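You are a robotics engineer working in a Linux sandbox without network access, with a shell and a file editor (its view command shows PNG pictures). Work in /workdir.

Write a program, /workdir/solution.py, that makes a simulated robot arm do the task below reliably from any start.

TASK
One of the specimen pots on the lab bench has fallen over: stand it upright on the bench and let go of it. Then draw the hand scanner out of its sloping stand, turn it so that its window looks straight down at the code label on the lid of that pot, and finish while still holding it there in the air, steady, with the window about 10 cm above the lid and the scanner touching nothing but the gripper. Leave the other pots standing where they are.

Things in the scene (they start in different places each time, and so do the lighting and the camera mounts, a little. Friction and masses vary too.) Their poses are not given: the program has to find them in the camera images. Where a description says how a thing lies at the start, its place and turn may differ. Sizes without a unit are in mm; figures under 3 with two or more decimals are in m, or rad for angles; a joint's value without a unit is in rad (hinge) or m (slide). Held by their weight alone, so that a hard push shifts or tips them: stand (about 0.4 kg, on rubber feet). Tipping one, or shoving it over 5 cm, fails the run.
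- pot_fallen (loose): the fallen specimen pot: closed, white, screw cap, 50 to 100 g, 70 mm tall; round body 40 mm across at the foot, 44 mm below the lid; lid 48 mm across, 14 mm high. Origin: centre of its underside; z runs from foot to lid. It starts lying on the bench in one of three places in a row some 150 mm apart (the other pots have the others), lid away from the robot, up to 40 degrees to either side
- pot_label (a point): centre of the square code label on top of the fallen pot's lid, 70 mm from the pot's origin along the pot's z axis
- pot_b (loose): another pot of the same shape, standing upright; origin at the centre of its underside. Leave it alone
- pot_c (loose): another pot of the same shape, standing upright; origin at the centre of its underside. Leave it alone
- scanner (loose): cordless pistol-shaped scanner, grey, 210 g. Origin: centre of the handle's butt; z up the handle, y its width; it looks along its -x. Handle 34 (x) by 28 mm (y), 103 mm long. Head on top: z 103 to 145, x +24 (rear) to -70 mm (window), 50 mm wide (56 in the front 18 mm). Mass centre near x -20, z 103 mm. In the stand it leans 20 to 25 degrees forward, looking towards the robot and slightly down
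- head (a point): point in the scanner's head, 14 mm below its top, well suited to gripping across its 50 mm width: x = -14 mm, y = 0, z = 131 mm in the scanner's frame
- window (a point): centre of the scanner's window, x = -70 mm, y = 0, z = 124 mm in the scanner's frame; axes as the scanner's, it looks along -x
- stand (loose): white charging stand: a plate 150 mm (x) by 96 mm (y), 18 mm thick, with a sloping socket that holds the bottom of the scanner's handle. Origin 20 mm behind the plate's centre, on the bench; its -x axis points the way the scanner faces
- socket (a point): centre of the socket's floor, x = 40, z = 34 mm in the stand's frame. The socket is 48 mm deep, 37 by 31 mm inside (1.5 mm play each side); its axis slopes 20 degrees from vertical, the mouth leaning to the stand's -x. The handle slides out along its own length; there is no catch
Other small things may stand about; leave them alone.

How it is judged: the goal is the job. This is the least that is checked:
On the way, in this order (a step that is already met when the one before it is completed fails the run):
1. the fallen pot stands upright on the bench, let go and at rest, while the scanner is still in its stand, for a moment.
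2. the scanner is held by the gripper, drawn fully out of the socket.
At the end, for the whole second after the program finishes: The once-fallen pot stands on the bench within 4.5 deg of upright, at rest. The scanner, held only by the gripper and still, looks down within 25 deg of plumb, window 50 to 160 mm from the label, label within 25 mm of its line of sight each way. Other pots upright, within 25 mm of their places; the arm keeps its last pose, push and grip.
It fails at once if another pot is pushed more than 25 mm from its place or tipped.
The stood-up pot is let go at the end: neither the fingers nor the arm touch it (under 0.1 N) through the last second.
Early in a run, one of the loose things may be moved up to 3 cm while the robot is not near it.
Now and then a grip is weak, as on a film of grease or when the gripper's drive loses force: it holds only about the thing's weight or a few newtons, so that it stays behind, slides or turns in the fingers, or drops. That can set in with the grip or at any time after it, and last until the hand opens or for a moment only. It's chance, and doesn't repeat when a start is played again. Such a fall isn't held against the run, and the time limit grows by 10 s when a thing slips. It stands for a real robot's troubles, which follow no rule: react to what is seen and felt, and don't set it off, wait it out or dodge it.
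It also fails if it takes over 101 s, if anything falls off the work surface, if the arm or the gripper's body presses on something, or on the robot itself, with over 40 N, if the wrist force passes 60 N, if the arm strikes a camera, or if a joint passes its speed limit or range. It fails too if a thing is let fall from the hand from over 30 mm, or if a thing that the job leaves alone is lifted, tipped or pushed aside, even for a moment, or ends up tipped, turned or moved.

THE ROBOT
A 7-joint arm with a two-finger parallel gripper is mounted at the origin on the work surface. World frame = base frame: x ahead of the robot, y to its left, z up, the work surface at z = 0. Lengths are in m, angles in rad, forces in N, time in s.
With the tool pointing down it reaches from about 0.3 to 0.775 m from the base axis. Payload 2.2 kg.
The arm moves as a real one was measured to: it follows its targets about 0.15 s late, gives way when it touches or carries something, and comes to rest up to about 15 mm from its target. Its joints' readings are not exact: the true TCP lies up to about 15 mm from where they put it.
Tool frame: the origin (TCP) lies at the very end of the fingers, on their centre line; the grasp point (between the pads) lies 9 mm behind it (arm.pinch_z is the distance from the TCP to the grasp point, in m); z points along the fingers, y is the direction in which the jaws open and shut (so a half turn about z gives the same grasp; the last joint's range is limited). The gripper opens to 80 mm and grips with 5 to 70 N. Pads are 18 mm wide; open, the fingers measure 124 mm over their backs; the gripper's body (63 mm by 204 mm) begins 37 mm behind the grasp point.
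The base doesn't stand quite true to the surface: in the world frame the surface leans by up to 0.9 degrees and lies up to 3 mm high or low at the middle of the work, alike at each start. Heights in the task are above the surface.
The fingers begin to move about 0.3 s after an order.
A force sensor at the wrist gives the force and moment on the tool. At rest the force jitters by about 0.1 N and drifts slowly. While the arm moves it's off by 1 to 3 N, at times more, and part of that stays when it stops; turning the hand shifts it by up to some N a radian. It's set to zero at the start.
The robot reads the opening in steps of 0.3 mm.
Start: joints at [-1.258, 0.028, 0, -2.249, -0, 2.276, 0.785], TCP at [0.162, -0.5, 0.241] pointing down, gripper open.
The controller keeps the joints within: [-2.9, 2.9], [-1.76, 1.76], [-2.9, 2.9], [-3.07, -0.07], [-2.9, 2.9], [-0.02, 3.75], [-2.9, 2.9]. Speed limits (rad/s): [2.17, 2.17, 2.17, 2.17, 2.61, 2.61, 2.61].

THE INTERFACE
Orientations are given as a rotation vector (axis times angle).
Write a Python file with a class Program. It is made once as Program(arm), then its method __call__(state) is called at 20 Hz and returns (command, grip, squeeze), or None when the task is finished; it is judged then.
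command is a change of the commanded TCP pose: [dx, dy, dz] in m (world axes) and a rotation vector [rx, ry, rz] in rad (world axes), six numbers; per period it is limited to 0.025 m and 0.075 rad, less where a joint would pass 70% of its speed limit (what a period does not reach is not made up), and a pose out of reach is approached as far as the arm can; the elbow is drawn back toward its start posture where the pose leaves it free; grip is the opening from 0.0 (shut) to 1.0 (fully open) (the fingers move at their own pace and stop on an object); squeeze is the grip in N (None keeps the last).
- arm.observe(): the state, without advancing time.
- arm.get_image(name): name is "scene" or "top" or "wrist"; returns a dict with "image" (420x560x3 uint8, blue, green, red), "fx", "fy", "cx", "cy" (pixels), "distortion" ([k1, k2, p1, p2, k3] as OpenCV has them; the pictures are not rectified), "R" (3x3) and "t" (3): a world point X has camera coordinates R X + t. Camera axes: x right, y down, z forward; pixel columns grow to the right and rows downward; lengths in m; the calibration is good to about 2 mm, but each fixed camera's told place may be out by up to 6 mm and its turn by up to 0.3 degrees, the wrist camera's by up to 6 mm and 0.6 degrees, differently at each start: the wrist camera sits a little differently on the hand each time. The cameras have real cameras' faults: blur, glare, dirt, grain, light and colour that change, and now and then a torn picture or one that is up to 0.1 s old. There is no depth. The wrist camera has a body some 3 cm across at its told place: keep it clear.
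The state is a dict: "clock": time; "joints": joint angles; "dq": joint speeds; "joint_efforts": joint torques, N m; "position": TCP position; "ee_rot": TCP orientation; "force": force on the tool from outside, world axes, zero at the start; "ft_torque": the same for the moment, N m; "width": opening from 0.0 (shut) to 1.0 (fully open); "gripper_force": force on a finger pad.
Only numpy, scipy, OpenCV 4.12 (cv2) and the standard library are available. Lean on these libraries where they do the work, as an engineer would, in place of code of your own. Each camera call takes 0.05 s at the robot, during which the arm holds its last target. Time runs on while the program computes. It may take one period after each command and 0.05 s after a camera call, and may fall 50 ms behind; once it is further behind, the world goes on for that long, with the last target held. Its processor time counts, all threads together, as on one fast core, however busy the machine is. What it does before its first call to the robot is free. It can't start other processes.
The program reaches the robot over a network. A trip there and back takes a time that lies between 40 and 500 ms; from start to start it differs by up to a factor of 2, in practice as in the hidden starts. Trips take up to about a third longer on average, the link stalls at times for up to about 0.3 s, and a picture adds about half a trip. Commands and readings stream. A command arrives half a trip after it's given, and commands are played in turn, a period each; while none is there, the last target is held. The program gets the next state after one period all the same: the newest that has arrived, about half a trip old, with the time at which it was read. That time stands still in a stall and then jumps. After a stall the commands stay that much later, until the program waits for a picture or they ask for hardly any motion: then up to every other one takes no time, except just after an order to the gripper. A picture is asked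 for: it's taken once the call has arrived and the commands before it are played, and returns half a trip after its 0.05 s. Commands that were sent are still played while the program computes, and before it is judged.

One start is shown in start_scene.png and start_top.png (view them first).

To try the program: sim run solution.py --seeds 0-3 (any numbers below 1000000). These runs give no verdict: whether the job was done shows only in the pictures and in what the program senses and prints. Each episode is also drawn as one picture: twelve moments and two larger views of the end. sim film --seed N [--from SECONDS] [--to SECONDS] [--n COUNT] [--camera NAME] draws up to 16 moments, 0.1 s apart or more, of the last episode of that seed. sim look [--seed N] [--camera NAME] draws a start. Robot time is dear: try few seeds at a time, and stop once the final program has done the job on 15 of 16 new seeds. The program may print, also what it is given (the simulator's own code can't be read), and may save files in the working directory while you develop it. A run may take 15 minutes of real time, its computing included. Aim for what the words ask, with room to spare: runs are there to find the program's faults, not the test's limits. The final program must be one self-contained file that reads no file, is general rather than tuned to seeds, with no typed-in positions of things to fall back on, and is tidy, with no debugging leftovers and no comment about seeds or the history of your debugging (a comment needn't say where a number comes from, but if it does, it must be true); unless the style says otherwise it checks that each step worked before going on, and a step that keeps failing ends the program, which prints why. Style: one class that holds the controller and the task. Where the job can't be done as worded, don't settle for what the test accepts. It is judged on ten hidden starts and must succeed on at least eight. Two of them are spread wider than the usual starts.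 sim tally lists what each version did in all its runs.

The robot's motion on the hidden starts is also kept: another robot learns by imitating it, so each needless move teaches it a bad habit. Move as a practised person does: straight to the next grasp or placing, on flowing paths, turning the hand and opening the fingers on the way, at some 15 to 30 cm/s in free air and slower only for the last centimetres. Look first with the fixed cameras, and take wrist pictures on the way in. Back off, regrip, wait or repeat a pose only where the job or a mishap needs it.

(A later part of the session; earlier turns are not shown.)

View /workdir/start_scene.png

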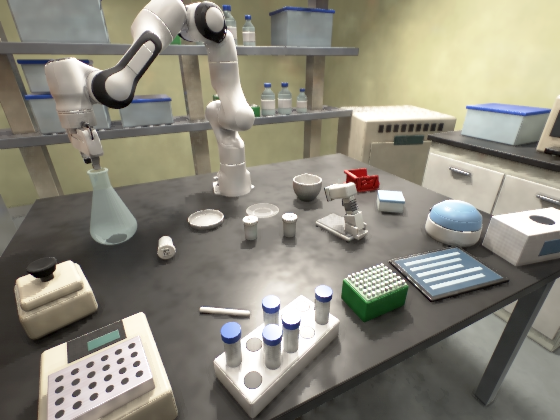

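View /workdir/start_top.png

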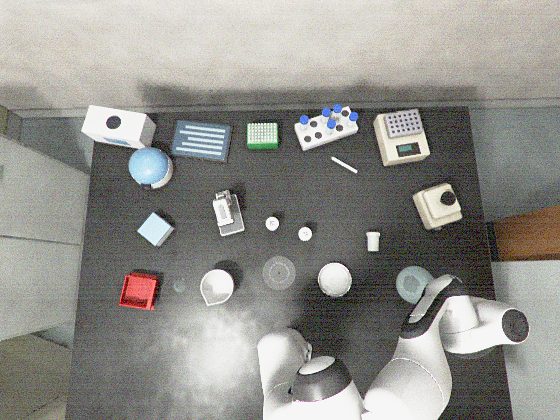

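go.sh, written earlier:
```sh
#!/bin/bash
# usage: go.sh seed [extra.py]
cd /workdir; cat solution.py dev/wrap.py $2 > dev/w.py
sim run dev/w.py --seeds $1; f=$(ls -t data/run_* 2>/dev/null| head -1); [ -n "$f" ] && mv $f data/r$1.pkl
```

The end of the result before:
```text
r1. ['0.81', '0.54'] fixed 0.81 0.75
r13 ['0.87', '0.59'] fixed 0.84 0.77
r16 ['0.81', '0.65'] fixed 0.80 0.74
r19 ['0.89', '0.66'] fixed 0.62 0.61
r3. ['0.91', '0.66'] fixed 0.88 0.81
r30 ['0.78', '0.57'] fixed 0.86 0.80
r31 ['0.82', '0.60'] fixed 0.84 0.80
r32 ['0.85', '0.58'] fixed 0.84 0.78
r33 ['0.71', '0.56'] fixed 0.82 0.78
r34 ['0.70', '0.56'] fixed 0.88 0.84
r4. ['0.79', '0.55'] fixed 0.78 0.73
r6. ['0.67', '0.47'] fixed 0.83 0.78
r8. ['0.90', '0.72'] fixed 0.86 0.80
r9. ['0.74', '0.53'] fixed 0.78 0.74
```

```bash
cd /workdir && cat -n solution.py | sed -n 1,480p
```

```bash
cd /workdir && cat -n solution.py | sed -n 481,760p
```

```bash
cd /workdir && cat -n solution.py | sed -n '761,$p'; cat dev/go.sh dev/wrap.py dev/inj.py dev/off.py dev/x_side.py; sim tally
```

```text
     1	"""Stand the fallen specimen pot up, then draw the scanner and hold it over the pot's label.
     2	
     3	Things are found by matching their outlines to edges in the pictures: first with the fixed cameras, then
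     4	with the wrist camera, whose mount is calibrated on the finger tips. Each move is chosen among candidates
     5	that are checked for clearance and reach on a model of the arm. Poses are 4x4 matrices.
     6	"""
     7	import itertools
     8	
     9	import cv2
    10	import numpy as np
    11	from scipy.ndimage import gaussian_filter1d
    12	from scipy.spatial import ConvexHull
    13	from scipy.spatial.transform import Rotation, Slerp
    14	
    15	cv2.setNumThreads(1)
    16	EX, EY, EZ = np.eye(3)
    17	PERIOD = 0.05
    18	
    19	
    20	# ---------------------------------------------------------------- poses
    21	
    22	def rot(vector):
    23	    return Rotation.from_rotvec(vector).as_matrix()
    24	
    25	
    26	def rotvec(matrix):
    27	    return Rotation.from_matrix(matrix).as_rotvec()
    28	
    29	
    30	def pose(position=(0, 0, 0), rotation=np.eye(3)):
    31	    T = np.eye(4)
    32	    T[:3, :3], T[:3, 3] = rotation, position
    33	    return T
    34	
    35	
    36	def turn(axis, degrees):
    37	    return pose(rotation=rot(axis * np.radians(degrees)))
    38	
    39	
    40	def apply(T, points):
    41	    """Points mapped by one pose, or by each of a stack of poses."""
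    42	    if T.ndim == 2:
    43	        return np.asarray(points) @ T[:3, :3].T + T[:3, 3]
    44	    return points @ np.swapaxes(T[..., :3, :3], -1, -2) + T[..., None, :3, 3]
    45	
    46	
    47	def shifted(T, offset):
    48	    return pose(offset) @ T
    49	
    50	
    51	def between(A, B, share):
    52	    return pose(A[:3, 3] + share * (B - A)[:3, 3], rot(share * rotvec(B[:3, :3] @ A[:3, :3].T)) @ A[:3, :3])
    53	
    54	
    55	def angle(A, B):
    56	    return np.arccos(np.clip(((A[..., :3, :3] * B[..., :3, :3]).sum((-1, -2)) - 1) / 2, -1, 1))
    57	
    58	
    59	def subdivide(routes, steps):
    60	    """Routes of waypoints (route, waypoint, 4, 4) with each leg cut into equal steps."""
    61	    A, B = routes[:, :-1].reshape(-1, 4, 4), routes[:, 1:].reshape(-1, 4, 4)
    62	    share = np.arange(1, steps + 1)[:, None] / steps
    63	    twist = rotvec(B[:, :3, :3] @ np.swapaxes(A[:, :3, :3], 1, 2))[:, None] * share
    64	    path = A[:, None] + (B - A)[:, None] * share[..., None]
    65	    path[..., :3, :3] = rot(twist.reshape(-1, 3)).reshape(-1, steps, 3, 3) @ A[:, None, :3, :3]
    66	    return np.concatenate([routes[:, :1], path.reshape(len(routes), -1, 4, 4)], 1)
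    67	
    68	
    69	def lattice(*axes):
    70	    return np.stack(np.meshgrid(*axes, indexing="ij"), -1).reshape(-1, len(axes))
    71	
    72	
    73	def span(reach, step):
    74	    return np.arange(-round(reach / step), round(reach / step) + 1) * step
    75	
    76	
    77	# ---------------------------------------------------------------- shapes of the things
    78	
    79	def part(vertices, contrast=1, white=True):
    80	    """A convex solid that looks lighter (contrast 1) or darker (-1) than what is behind it, or either (0)."""
    81	    vertices = np.asarray(vertices, float)
    82	    planes = np.unique(ConvexHull(vertices).equations.round(6), axis=0)
    83	    return dict(vertices=vertices, planes=planes, contrast=contrast, white=white and contrast > 0)
    84	
    85	
    86	def box(xs, ys, zs, radius=0.0):
    87	    """Corners in m of a box given in mm, with its edges rounded."""
    88	    corners = np.array(list(itertools.product(xs, ys, zs)), float)
    89	    if radius:
    90	        inward = radius * np.sign(corners.mean(0) - corners)
    91	        corners = np.vstack([corners + inward * (1 - way / np.linalg.norm(way))
    92	                             for way in np.vstack([np.eye(3), 1 - np.eye(3)])])
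    93	    return corners / 1000
    94	
    95	
    96	def cone(*rings, sides=24):
    97	    """Corners in m of a solid of revolution through rings (radius, z) given in mm."""
    98	    a = np.linspace(0, 2 * np.pi, sides, endpoint=False)
    99	    return np.vstack([np.c_[r * np.cos(a), r * np.sin(a), np.full(sides, z)] for r, z in rings]) / 1000
   100	
   101	
   102	def moved(parts, T):
   103	    return [part(apply(T, p["vertices"]), p["contrast"], p["white"]) for p in parts]
   104	
   105	
   106	def finger_tips(opening):
   107	    """The dark pads and the light finger ends beside them, in the tool frame."""
   108	    parts = []
   109	    for side in (-1, 1):
   110	        face, back, outer = side * (500 * opening + np.array([0.5, 10, 14.5]))
   111	        parts += [part(box((-8.75, 8.75), (face, back), (-17, -0.5)), -1),
   112	                  part(box((8.65, 8.75), (back, outer), (-17, -0.5)))]
   113	    return parts
   114	
   115	
   116	POT = [part(cone((20, 0), (22, 56))), part(cone((24, 56), (24, 70)))]
   117	POT_HULL = cone((20, 0), (24, 56), (24, 70), sides=8)
   118	LID_TOP = cone((24, 70), sides=8)
   119	POT_HEIGHT, POT_RADIUS = 0.070, 0.024
   120	POT_LYING = pose((-0.035, 0, 0.020)) @ turn(EY, 86)
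   121	END_FOR_END = np.linalg.inv(POT_LYING) @ turn(EZ, 180) @ POT_LYING
   122	
   123	SCANNER = [part(box((-60, 24), (-25, 25), (103, 145), 6)),        # head
   124	           part(box((-70, -52), (-28, 28), (100, 148), 4)),       # rim of the window
   125	           part(box((-47, 5), (-10, 10), (145, 145.4)), -1),      # inlay on top
   126	           part(box((-17, 17), (-14, 14), (90, 107), 4)),         # handle: neck, grip and butt
   127	           part(box((-17, 17), (-14, 14), (55, 90), 3), 0),
   128	           part(box((-17, 17), (-14, 14), (0, 55), 4))]
   129	RIBBED = SCANNER + [part(box((10, 18), (-15, 15), (z, z + 2.5)), -1) for z in range(55, 90, 8)]
   130	SCANNER_HULL = np.vstack([box((-70, 24), (-28, 28), (100, 148)), box((-17, 17), (-14, 14), (0, 50))])
   131	WINDOW = np.array([-0.070, 0, 0.124])
   132	SCANNER_LYING = [pose((0.02, side * 0.09, 0.018)) @ turn(EX, side * 86) for side in (-1, 1)]     # on either side
   133	SCANNER_LYING.append(pose((0.08, 0, 0.015)) @ turn(EY, -62))                                     # on rim and butt
   134	
   135	SOCKET = pose((0.040, 0, 0.034)) @ turn(EY, -20)
   136	SEAT = SOCKET @ turn(EY, -4)                                      # the scanner leans on in the socket's play
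   137	STAND = [part(box((-95, 55), (-48, 48), (2, 18), 4), white=False),
   138	         part(apply(SOCKET, box((-22, 22), (-19, 19), (-10, 48)))),
   139	         part(box((15, 72), (-27, 27), (2, 45)), 0)]
   140	DOCKED = STAND + moved(SCANNER, SEAT)
   141	DOCKED_CLOSE = STAND + moved(RIBBED, SEAT)
   142	SEATED = RIBBED + [dict(p, contrast=0) for p in moved(STAND[1:], np.linalg.inv(SEAT))]
   143	
   144	
   145	# ---------------------------------------------------------------- vision
   146	
   147	def edge_field(grey, blur):
   148	    """Brightness gradient, squashed so that any edge well above the grain has a length near 1."""
   149	    smooth = cv2.GaussianBlur(grey, (0, 0), blur)
   150	    gx, gy = cv2.Sobel(smooth, cv2.CV_32F, 1, 0, scale=1 / 8), cv2.Sobel(smooth, cv2.CV_32F, 0, 1, scale=1 / 8)
   151	    size = cv2.magnitude(gx, gy)
   152	    size += 1.5 * np.median(size[::4, ::4]) + 3 / blur
   153	    return cv2.merge([gx / size, gy / size])
   154	
   155	
   156	def make_view(picture, name):
   157	    """An undistorted picture with its projection, its fine and coarse edges, and its trust.
   158	
   159	    shift: how far the whole picture may be out, in pixels; slack: the same in cells of a search."""
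   160	    fine, coarse, shift, slack = dict(top=(0.8, 1.2, 1.5, 1), scene=(0.8, 1.2, 2.5, 5), wrist=(1.2, 3, 0.2, 1))[name]
   161	    K = np.array([[picture["fx"], 0, picture["cx"]], [0, picture["fy"], picture["cy"]], [0, 0, 1]])
   162	    image = cv2.undistort(picture["image"], K, np.asarray(picture["distortion"]))
   163	    grey = cv2.cvtColor(image.astype(np.float32), cv2.COLOR_BGR2GRAY)
   164	    return dict(K=K, T=pose(picture["t"], picture["R"]), image=image, grey=grey, shift=shift, slack=slack,
   165	                edges=edge_field(grey, fine), coarse=edge_field(grey, coarse))
   166	
   167	
   168	def project(view, points):
   169	    p = apply(view["T"], points) @ view["K"].T
   170	    return p[..., :2] / np.maximum(p[..., 2:], 1e-3)
   171	
   172	
   173	def sample(image, pixels):
   174	    return cv2.remap(image, pixels.astype(np.float32), None, cv2.INTER_LINEAR)
   175	
   176	
   177	def level_cut(view, image, corner, step, shape, z):
   178	    """The image mapped onto a grid in the level plane at height z; rows run along x, columns along y."""
   179	    plane = np.array([[0, step, corner[0]], [step, 0, corner[1]], [0, 0, z], [0, 0, 1]])
   180	    return cv2.warpPerspective(image, view["K"] @ view["T"][:3] @ plane, (int(shape[1]), int(shape[0])),
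   181	                               flags=cv2.INTER_LINEAR | cv2.WARP_INVERSE_MAP)
   182	
   183	
   184	def blocked(parts, points, rays):
   185	    """Which of the rays from the points run into one of the parts."""
   186	    hit = np.zeros(len(points), bool)
   187	    for p in parts:
   188	        normals, offsets = p["planes"][:, :3], p["planes"][:, 3]
   189	        slope = rays @ normals.T + 1e-12
   190	        crossing = -(points @ normals.T + offsets + 2e-4) / slope
   191	        hit |= np.where(slope < 0, crossing, 0).max(1, initial=0) < np.where(slope > 0, crossing, 1).min(1)
   192	    return hit
   193	
   194	
   195	def outline(parts, T, view, count):
   196	    """Up to count visible points on the parts' outlines, with the image direction to their light side."""
   197	    segments = []
   198	    for p in parts:
   199	        if p["contrast"]:
   200	            pixels = project(view, apply(T, p["vertices"]))
   201	            ring = cv2.convexHull(pixels.astype(np.float32), returnPoints=False)[::p["contrast"], 0]
   202	            after = np.roll(ring, -1)
   203	            segments.append(np.c_[p["vertices"][ring], p["vertices"][after], pixels[after] - pixels[ring],
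   204	                                  np.full(len(ring), p["white"])])
   205	    segments = np.vstack(segments)
   206	    length = np.linalg.norm(segments[:, 6:8], axis=1) + 1e-9
   207	    end = np.cumsum(length)
   208	    along = (np.arange(count) + 0.5) * end[-1] / count
   209	    i = np.searchsorted(end, along)
   210	    back = ((end[i] - along) / length[i])[:, None]
   211	    points = segments[i, :3] * back + segments[i, 3:6] * (1 - back)
   212	    normals = np.c_[-segments[i, 7], segments[i, 6]] / length[i, None]
   213	    rays = np.linalg.inv(view["T"] @ T)[:3, 3] - points
   214	    white_on_white = (segments[i, 8] > 0) & blocked([p for p in parts if p["white"]], points, -rays)
   215	    seen = ~(blocked(parts, points, rays) | white_on_white)
   216	    return points[seen], normals[seen]
   217	
   218	
   219	def search(parts, rests, views, number, step=0.005):
   220	    """The best few poses of a thing on the bench within the arm's reach, given the ways it may rest."""
   221	    centre, half = np.array([0.53, 0, 0]), np.array([54, 110])
   222	    pad = int(max(np.linalg.norm(apply(rests[0], p["vertices"]), axis=1).max() for p in parts) / step) + 12
   223	    corner, shape = centre[:2] - step * half, 2 * half + 1
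   224	    total = np.zeros((len(rests), *shape), np.float32)
   225	    for view in views:
   226	        layers = {}
   227	        for k, rest in enumerate(rests):
   228	            points, normals = outline(parts, shifted(rest, centre), view, 64)
   229	            cells = np.rint(apply(rest, points) / step).astype(int)
   230	            score = np.zeros(shape, np.float32)
   231	            for (i, j, level), (u, v) in zip(cells, normals.tolist()):
   232	                if level not in layers:
   233	                    layers[level] = cv2.split(
   234	                        level_cut(view, view["coarse"], corner - pad * step, step, shape + 2 * pad, level * step))
   235	                window = np.s_[pad + i:pad + i + shape[0], pad + j:pad + j + shape[1]]
   236	                score += u * layers[level][0][window] + v * layers[level][1][window]
   237	            total[k] += cv2.dilate(score, np.ones((view["slack"],) * 2)) / len(cells)
   238	    places = (corner + step * lattice(*map(np.arange, shape))).reshape(*shape, 2)
   239	    score, found = total.max(0) * (np.linalg.norm(places, axis=2) < 0.8), []
   240	    for _ in range(number):
   241	        i, j = np.unravel_index(score.argmax(), score.shape)
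   242	        found.append(shifted(rests[total[:, i, j].argmax()], (*places[i, j], 0)))
   243	        cv2.circle(score, (int(j), int(i)), int(0.035 / step), -1, -1)
   244	    return found
   245	
   246	
   247	def agreement(edges, normals):
   248	    """How well edges agree with outline normals. Glare can turn an edge's contrast round, so that counts too."""
   249	    along = edges[..., 0] * normals[..., 0] + edges[..., 1] * normals[..., 1]
   250	    return np.maximum(along, -0.6 * along)
   251	
   252	
   253	def slide(parts, poses, view, offsets, count=80, number=1):
   254	    """The best few distinct poses, among the given ones and their shifts, by their outline's match with a picture."""
   255	    scores = []
   256	    for T in poses:
   257	        points, normals = outline(parts, T, view, count)
   258	        pixels = project(view, apply(T, points) + offsets[:, None])
   259	        scores.append(agreement(sample(view["coarse"], pixels), normals).sum(1) / max(len(points), count / 3))
   260	    scores, found = np.array(scores), []
   261	    for _ in range(number):
   262	        i, j = np.unravel_index(scores.argmax(), scores.shape)
   263	        found.append(shifted(poses[i], offsets[j]))
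   264	        scores[:, np.linalg.norm(offsets - offsets[j], axis=1) < 0.009] = -1
   265	    return found
   266	
   267	
   268	def fit(parts, T, views, spread, reaches, count=120):
   269	    """Pull a pose onto the edges in the pictures. Returns the pose and its match, 0 to 1, in each view.
   270	
   271	    spread: how far the pose may be out, along and about the axes (6 standard deviations);
   272	    reaches: how far to look for an edge in each round, in pixels."""
   273	    middle = np.vstack([p["vertices"] for p in parts]).mean(0)
   274	    start, pivot = T, apply(T, middle)
   275	    prior = np.r_[spread, np.repeat([view["shift"] for view in views], 2)] ** -2.0
   276	    x = np.zeros(len(prior))
   277	    for reach in reaches:
   278	        A, b, match = np.diag(prior), -prior * x, []
   279	        for k, view in enumerate(views):
   280	            points, normals = outline(parts, T, view, count)
   281	            points = apply(T, points)
   282	            pixels, offsets = project(view, points), np.linspace(-reach, reach, 25)
   283	            line = (pixels + x[6 + 2 * k:8 + 2 * k])[:, None] + offsets[:, None] * normals[:, None]
   284	            response = agreement(sample(view["edges"], line), normals[:, None]).clip(0, 0.999)
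   285	            strength = response / (1 - response) * np.exp(-(offsets / (1.5 * reach)) ** 2)
   286	            peak = strength.argmax(1)
   287	            near = strength ** 2 * (np.abs(offsets - offsets[peak, None]) <= 1.5) + 1e-9
   288	            error = near @ offsets / near.sum(1)
   289	            weight = response[np.arange(len(peak)), peak] ** 2 / (1 + (2.5 * error / reach) ** 2)
   290	            J = np.zeros((len(points), len(x)))
   291	            for axis, e in enumerate(np.eye(3)):
   292	                J[:, axis] = ((project(view, points + 1e-5 * e) - pixels) * normals).sum(1) / 1e-5
   293	            J[:, 3:6] = np.cross(points - apply(T, middle), J[:, :3])
   294	            J[:, 6 + 2 * k:8 + 2 * k] = normals
   295	            A += J.T @ (J * weight[:, None])
   296	            b += J.T @ (weight * error)
   297	            in_frame = ((pixels > 0) & (pixels < view["grey"].shape[::-1])).all(1).sum()
   298	            match.append(response[:, 8:17].max(1).sum() / max(in_frame, len(points) / 2, 1))
   299	        x += np.linalg.solve(A, b)
   300	        T = pose(pivot + x[:3], rot(x[3:6])) @ shifted(start, -pivot)
   301	    return T, np.array(match)
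   302	
   303	
   304	def best_fit(parts, guesses, view, spread, reaches, count=120):
   305	    """The best of the fits to one picture from several guesses, and its match."""
   306	    T, match = max((fit(parts, T, [view], spread, reaches, count) for T in guesses), key=lambda f: f[1][0])
   307	    return T, match[0]
   308	
   309	
   310	def fit_on_bench(parts, T, views):
   311	    T, match = fit(parts, T, views, (0.01, 0.01, 0.001, 0.001, 0.001, 0.2), (4, 3, 2, 1.5), 70)
   312	    return T, (2 * match.max() + match.min()) / 3
   313	
   314	
   315	def displacement(before, after, centre, size):
   316	    """How far the thing at centre has moved between two views from one camera; None if it is hidden now."""
   317	    step, reach = 0.002, 20
   318	    half = round(size / step)
   319	    old, new = (level_cut(view, view["grey"], centre[:2] - n * step, step, (2 * n + 1,) * 2, centre[2])
   320	                for view, n in ((before, half), (after, half + reach)))
   321	    _, likeness, _, (j, i) = cv2.minMaxLoc(cv2.matchTemplate(new, old, cv2.TM_CCOEFF_NORMED))
   322	    return np.array([i - reach, j - reach, 0]) * step if likeness > 0.7 else None
   323	
   324	
   325	# ---------------------------------------------------------------- free space
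   326	
   327	CELL, LAYER = 0.005, 0.01
   328	MAP_CORNER, MAP_SHAPE = np.array([0.0, -0.7]), (200, 280)
   329	
   330	
   331	def filled(mask):
   332	    """The mask with everything it encloses."""
   333	    _, labels, stats, _ = cv2.connectedComponentsWithStats(1 - mask, connectivity=4)
   334	    return ((labels == 0) | (stats[labels, cv2.CC_STAT_AREA] < 3500)).astype(np.uint8)
   335	
   336	
   337	def clutter_heights(top, known, hand):
   338	    """A cautious height for whatever the top camera shows besides the known things: a steep mound on each.
   339	    The parked hand hides the bench below it, so that is taken to be filled nearly up to the fingers."""
   340	    light = cv2.GaussianBlur(top["image"].max(2), (0, 0), 1.0).astype(np.float32)
   341	    around = cv2.erode(light, np.ones((5, 5)))
   342	    rims = (light - around > 14 + 0.12 * np.minimum(around, 255 - around)).astype(np.uint8)
   343	    spared = np.zeros_like(rims)
   344	    for parts, T in known:
   345	        for p in parts:
   346	            cv2.fillConvexPoly(spared, cv2.convexHull(project(top, apply(T, p["vertices"])).round().astype(np.int32)), 1)
   347	    rims[cv2.dilate(spared, np.ones((9, 9))) > 0] = 0
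   348	    things = filled(cv2.morphologyEx(rims, cv2.MORPH_CLOSE, np.ones((5, 5))))
   349	    bench = np.float32(1 - (things | spared))
   350	    shadow = np.uint8(light * cv2.blur(bench, (41, 41)) < 0.65 * cv2.blur(light * bench, (41, 41)))
   351	    cores = cv2.morphologyEx(things & (1 - cv2.dilate(shadow, np.ones((7, 7)))), cv2.MORPH_OPEN, np.ones((3, 3)))
   352	    things = filled(things & cv2.dilate(cores, np.ones((13, 13))))
   353	    depth = CELL * cv2.distanceTransform(level_cut(top, things, MAP_CORNER, CELL, MAP_SHAPE, 0.01), cv2.DIST_L2, 5)
   354	    places = MAP_CORNER + CELL * lattice(*map(np.arange, MAP_SHAPE))
   355	    unseen = 3.5 * (0.15 - np.linalg.norm(places - hand[:2], axis=1)).reshape(MAP_SHAPE)
   356	    return np.float32(np.maximum(np.minimum(3.5 * depth - CELL, 0.08 + depth), unseen.clip(0, 0.23)))
   357	
   358	
   359	def distance_field(heights, things):
   360	    """Distance from each point of a grid (layer, x, y) to a height map with the given things added to it."""
   361	    heights = heights.copy()
   362	    for parts, T in things:
   363	        for p in parts:
   364	            corners = apply(T, p["vertices"])
   365	            cells = ((corners[:, :2] - MAP_CORNER) / CELL).round().astype(np.int32)
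   366	            patch = cv2.fillConvexPoly(np.zeros_like(heights), cv2.convexHull(cells[:, ::-1].copy()), corners[:, 2].max())
   367	            heights = np.maximum(heights, patch)
   368	    levels = np.arange(36, dtype=np.float32) * LAYER
   369	    flat = np.stack([CELL * cv2.distanceTransform((heights <= z).astype(np.uint8), cv2.DIST_L2, 5).clip(0, 100)
   370	                     for z in levels]) ** 2
   371	    field = flat.copy()
   372	    for k in range(1, 9):
   373	        np.minimum(field[k:], flat[:-k] + levels[k] ** 2, out=field[k:])
   374	    return np.sqrt(field)
   375	
   376	
   377	# ---------------------------------------------------------------- the arm
   378	
   379	LINKS = [pose((a, 0, 0)) @ turn(EX, twist) @ pose((0, 0, d)) for a, d, twist in
   380	         [(0, 0.333, 0), (0, 0, -90), (0, 0.316, 90), (0.0825, 0, 90), (-0.0825, 0.384, -90), (0, 0, 90), (0.088, 0, 90)]]
   381	TOOL = pose((0, 0, 0.2192)) @ turn(EZ, -45)
   382	JOINT_LOW = np.array([-2.9, -1.76, -2.9, -3.07, -2.9, 0.7, -2.9])      # joint 6 keeps the hand off the forearm
   383	JOINT_HIGH = np.array([2.9, 1.76, 2.9, -0.47, 2.9, 3.75, 2.9])         # joint 4 stops at the straight arm
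   384	JOINT_SPEED = 0.6 * np.array([2.17] * 4 + [2.61] * 3)
   385	OPENING, PALM = 0.080, 0.037
   386	# Balls around the forearm and wrist: link, centre, radius.
   387	ARM_BALLS = [(4, (0, 0, -0.22), 0.06), (4, (0, 0.07, -0.11), 0.04), (4, (0, 0.065, 0), 0.06), (5, (0, 0, 0), 0.06),
   388	             (5, (0.088, 0.03, 0), 0.055), (5, (0.088, -0.01, 0), 0.055), (6, (0, 0, 0.07), 0.048),
   389	             (6, (0.045, 0.045, 0.085), 0.025)]
   390	HAND_BODY = np.vstack([lattice((-0.0315, 0, 0.0315), span(0.102, 0.0204), (-0.046,)),
   391	                       lattice((-0.0315, 0.0315), span(0.102, 0.034), (-0.08, -0.115))])
   392	
   393	
   394	def link_frames(q):
   395	    """Frames (arm, link, 4, 4) of the seven links for each row of joint angles."""
   396	    spin = np.tile(np.eye(4), (*q.shape, 1, 1))
   397	    spin[..., 0, 0] = spin[..., 1, 1] = np.cos(q)
   398	    spin[..., 1, 0] = np.sin(q)
   399	    spin[..., 0, 1] = -np.sin(q)
   400	    return np.stack(list(itertools.accumulate(np.swapaxes(LINKS @ spin, 0, 1), np.matmul)), 1)
   401	
   402	
   403	def track(joints, paths):
   404	    """Joint angles along each path as the arm's own controller would follow it, and by how much it misses."""
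   405	    q = np.broadcast_to(joints, (len(paths), 7))
   406	    angles, miss = [], np.zeros(len(paths))
   407	    for goal in np.swapaxes(paths, 0, 1):
   408	        q = q * [1, 1, 0.93, 1, 1, 1, 1]                               # the elbow drifts back upright
   409	        for _ in range(3):
   410	            frames = link_frames(q)
   411	            tool, axes = frames[:, 6] @ TOOL, frames[:, :, :3, 2]
   412	            error = np.c_[(goal - tool)[:, :3, 3], 0.5 * np.cross(tool[:, :3, :3], goal[:, :3, :3], axis=1).sum(2)]
   413	            J = np.concatenate([np.cross(axes, tool[:, None, :3, 3] - frames[:, :, :3, 3]), axes], 2)
   414	            step = J @ np.linalg.solve(np.swapaxes(J, 1, 2) @ J + 1e-4 * np.eye(6), error[..., None])
   415	            q = np.clip(q + step[..., 0].clip(-0.5, 0.5), JOINT_LOW, JOINT_HIGH)
   416	        angles.append(q)
   417	        miss = np.maximum(miss, np.linalg.norm(error * [1, 1, 1, 0.2, 0.2, 0.2], axis=1))
   418	    return np.stack(angles, 1), miss
   419	
   420	
   421	def leg_times(paths, angles, speed):
   422	    """The time each step of each path needs at the given speed without hurrying the hand or a joint."""
   423	    travel = np.linalg.norm(np.diff(paths[..., :3, 3], axis=1), axis=2) / speed
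   424	    turning = angle(paths[:, 1:], paths[:, :-1]) / 1.25
   425	    return np.maximum(np.maximum(travel, turning), (np.abs(np.diff(angles, axis=1)) / JOINT_SPEED).max(2))
   426	
   427	
   428	def shortfall(value, wanted):
   429	    return np.clip(1 - value / wanted, 0, None) ** 2
   430	
   431	
   432	# ---------------------------------------------------------------- grasps
   433	
   434	def make_grasp(pinch, width, opening, dislike=0.0, way=None):
   435	    """pinch: pose of the point between the pads in the thing's frame; width: of the thing there;
   436	    way: the direction the hand comes from, by default its own axis."""
   437	    return dict(pinch=pinch, width=width, opening=opening, dislike=dislike, way=-pinch[:3, 2] if way is None else way)
   438	
   439	
   440	def pot_grasps():
   441	    """Grasps of a lying pot, whose x axis points down. Those across it lean towards the lid, so that the hand is
   442	    still above the bench once the pot is upright. Those from end to end are for moving it out of a tight place."""
   443	    grasps = []
   444	    for (height, width, dislike), lean, roll, flip, opening in itertools.product(
   445	            ((0.039, 0.043, 0), (0.063, 0.048, 0.8)), (32, 24, 16), (0, -11, 11), (0, 180), (0.074, 0.063)):
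   446	        pinch = pose((0, 0, height)) @ turn(EZ, roll) @ turn(EY, lean - 90) @ turn(EX, 180) @ turn(EZ, flip)
   447	        nearest = -apply(np.linalg.inv(pinch), POT_HULL)[:, 2].min()
   448	        pinch = pinch @ pose((0, 0, -max(0, nearest + 0.003 - PALM)))
   449	        dislike += (32 - lean) / 20 + abs(roll) / 15 + flip / 120 + 30 * (0.074 - opening)
   450	        grasps.append(make_grasp(pinch, width, opening, dislike, -turn(EZ, roll)[:3, 0]))
   451	    return grasps + [make_grasp(pose((-0.006, 0, 0.035)) @ turn(EY, 90) @ turn(EZ, side), POT_HEIGHT, OPENING, 6.0)
   452	                     for side in (-90, 90)]
   453	
   454	
   455	def head_grasps(leans):
   456	    """Grasps across the scanner's head, from above (lean 0) to behind (lean 90)."""
   457	    return [make_grasp(pose((0, 0, 0.125)) @ turn(EY, lean) @ turn(EX, 180), 0.050, OPENING, abs(lean - 40) / 20)
   458	            for lean in leans]
   459	
   460	
   461	def handle_grasps(side):
   462	    """Grasps across the handle of a scanner that lies with its y axis up (side 1) or down (side -1)."""
   463	    return [make_grasp(pose((0, side * up, along)) @ turn(EX, side * 90 + lean) @ turn(EZ, flip), 0.034, 0.060,
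   464	                       50 * (0.066 - along) + 100 * up + abs(lean) / 20, side * EY)
   465	            for along, up, lean, flip in itertools.product((0.066, 0.045), (0.003, 0.010), (0, -20, 20), (-90, 90))]
   466	
   467	
   468	POT_GRASPS = pot_grasps()
   469	
   470	
   471	class Program:
   472	    """The controller and the task. Steps are generators that yield once per period; a step that goes wrong
   473	    raises RuntimeError with the reason. Places are kept in the fixed cameras' frame."""
   474	
   475	    SPEED, CREEP = 0.27, 0.06
   476	    SCAN_HEIGHT = 0.10
   477	    MISHAPS = 5
   478	
   479	    def __init__(self, arm):
   480	        self.arm = arm
```

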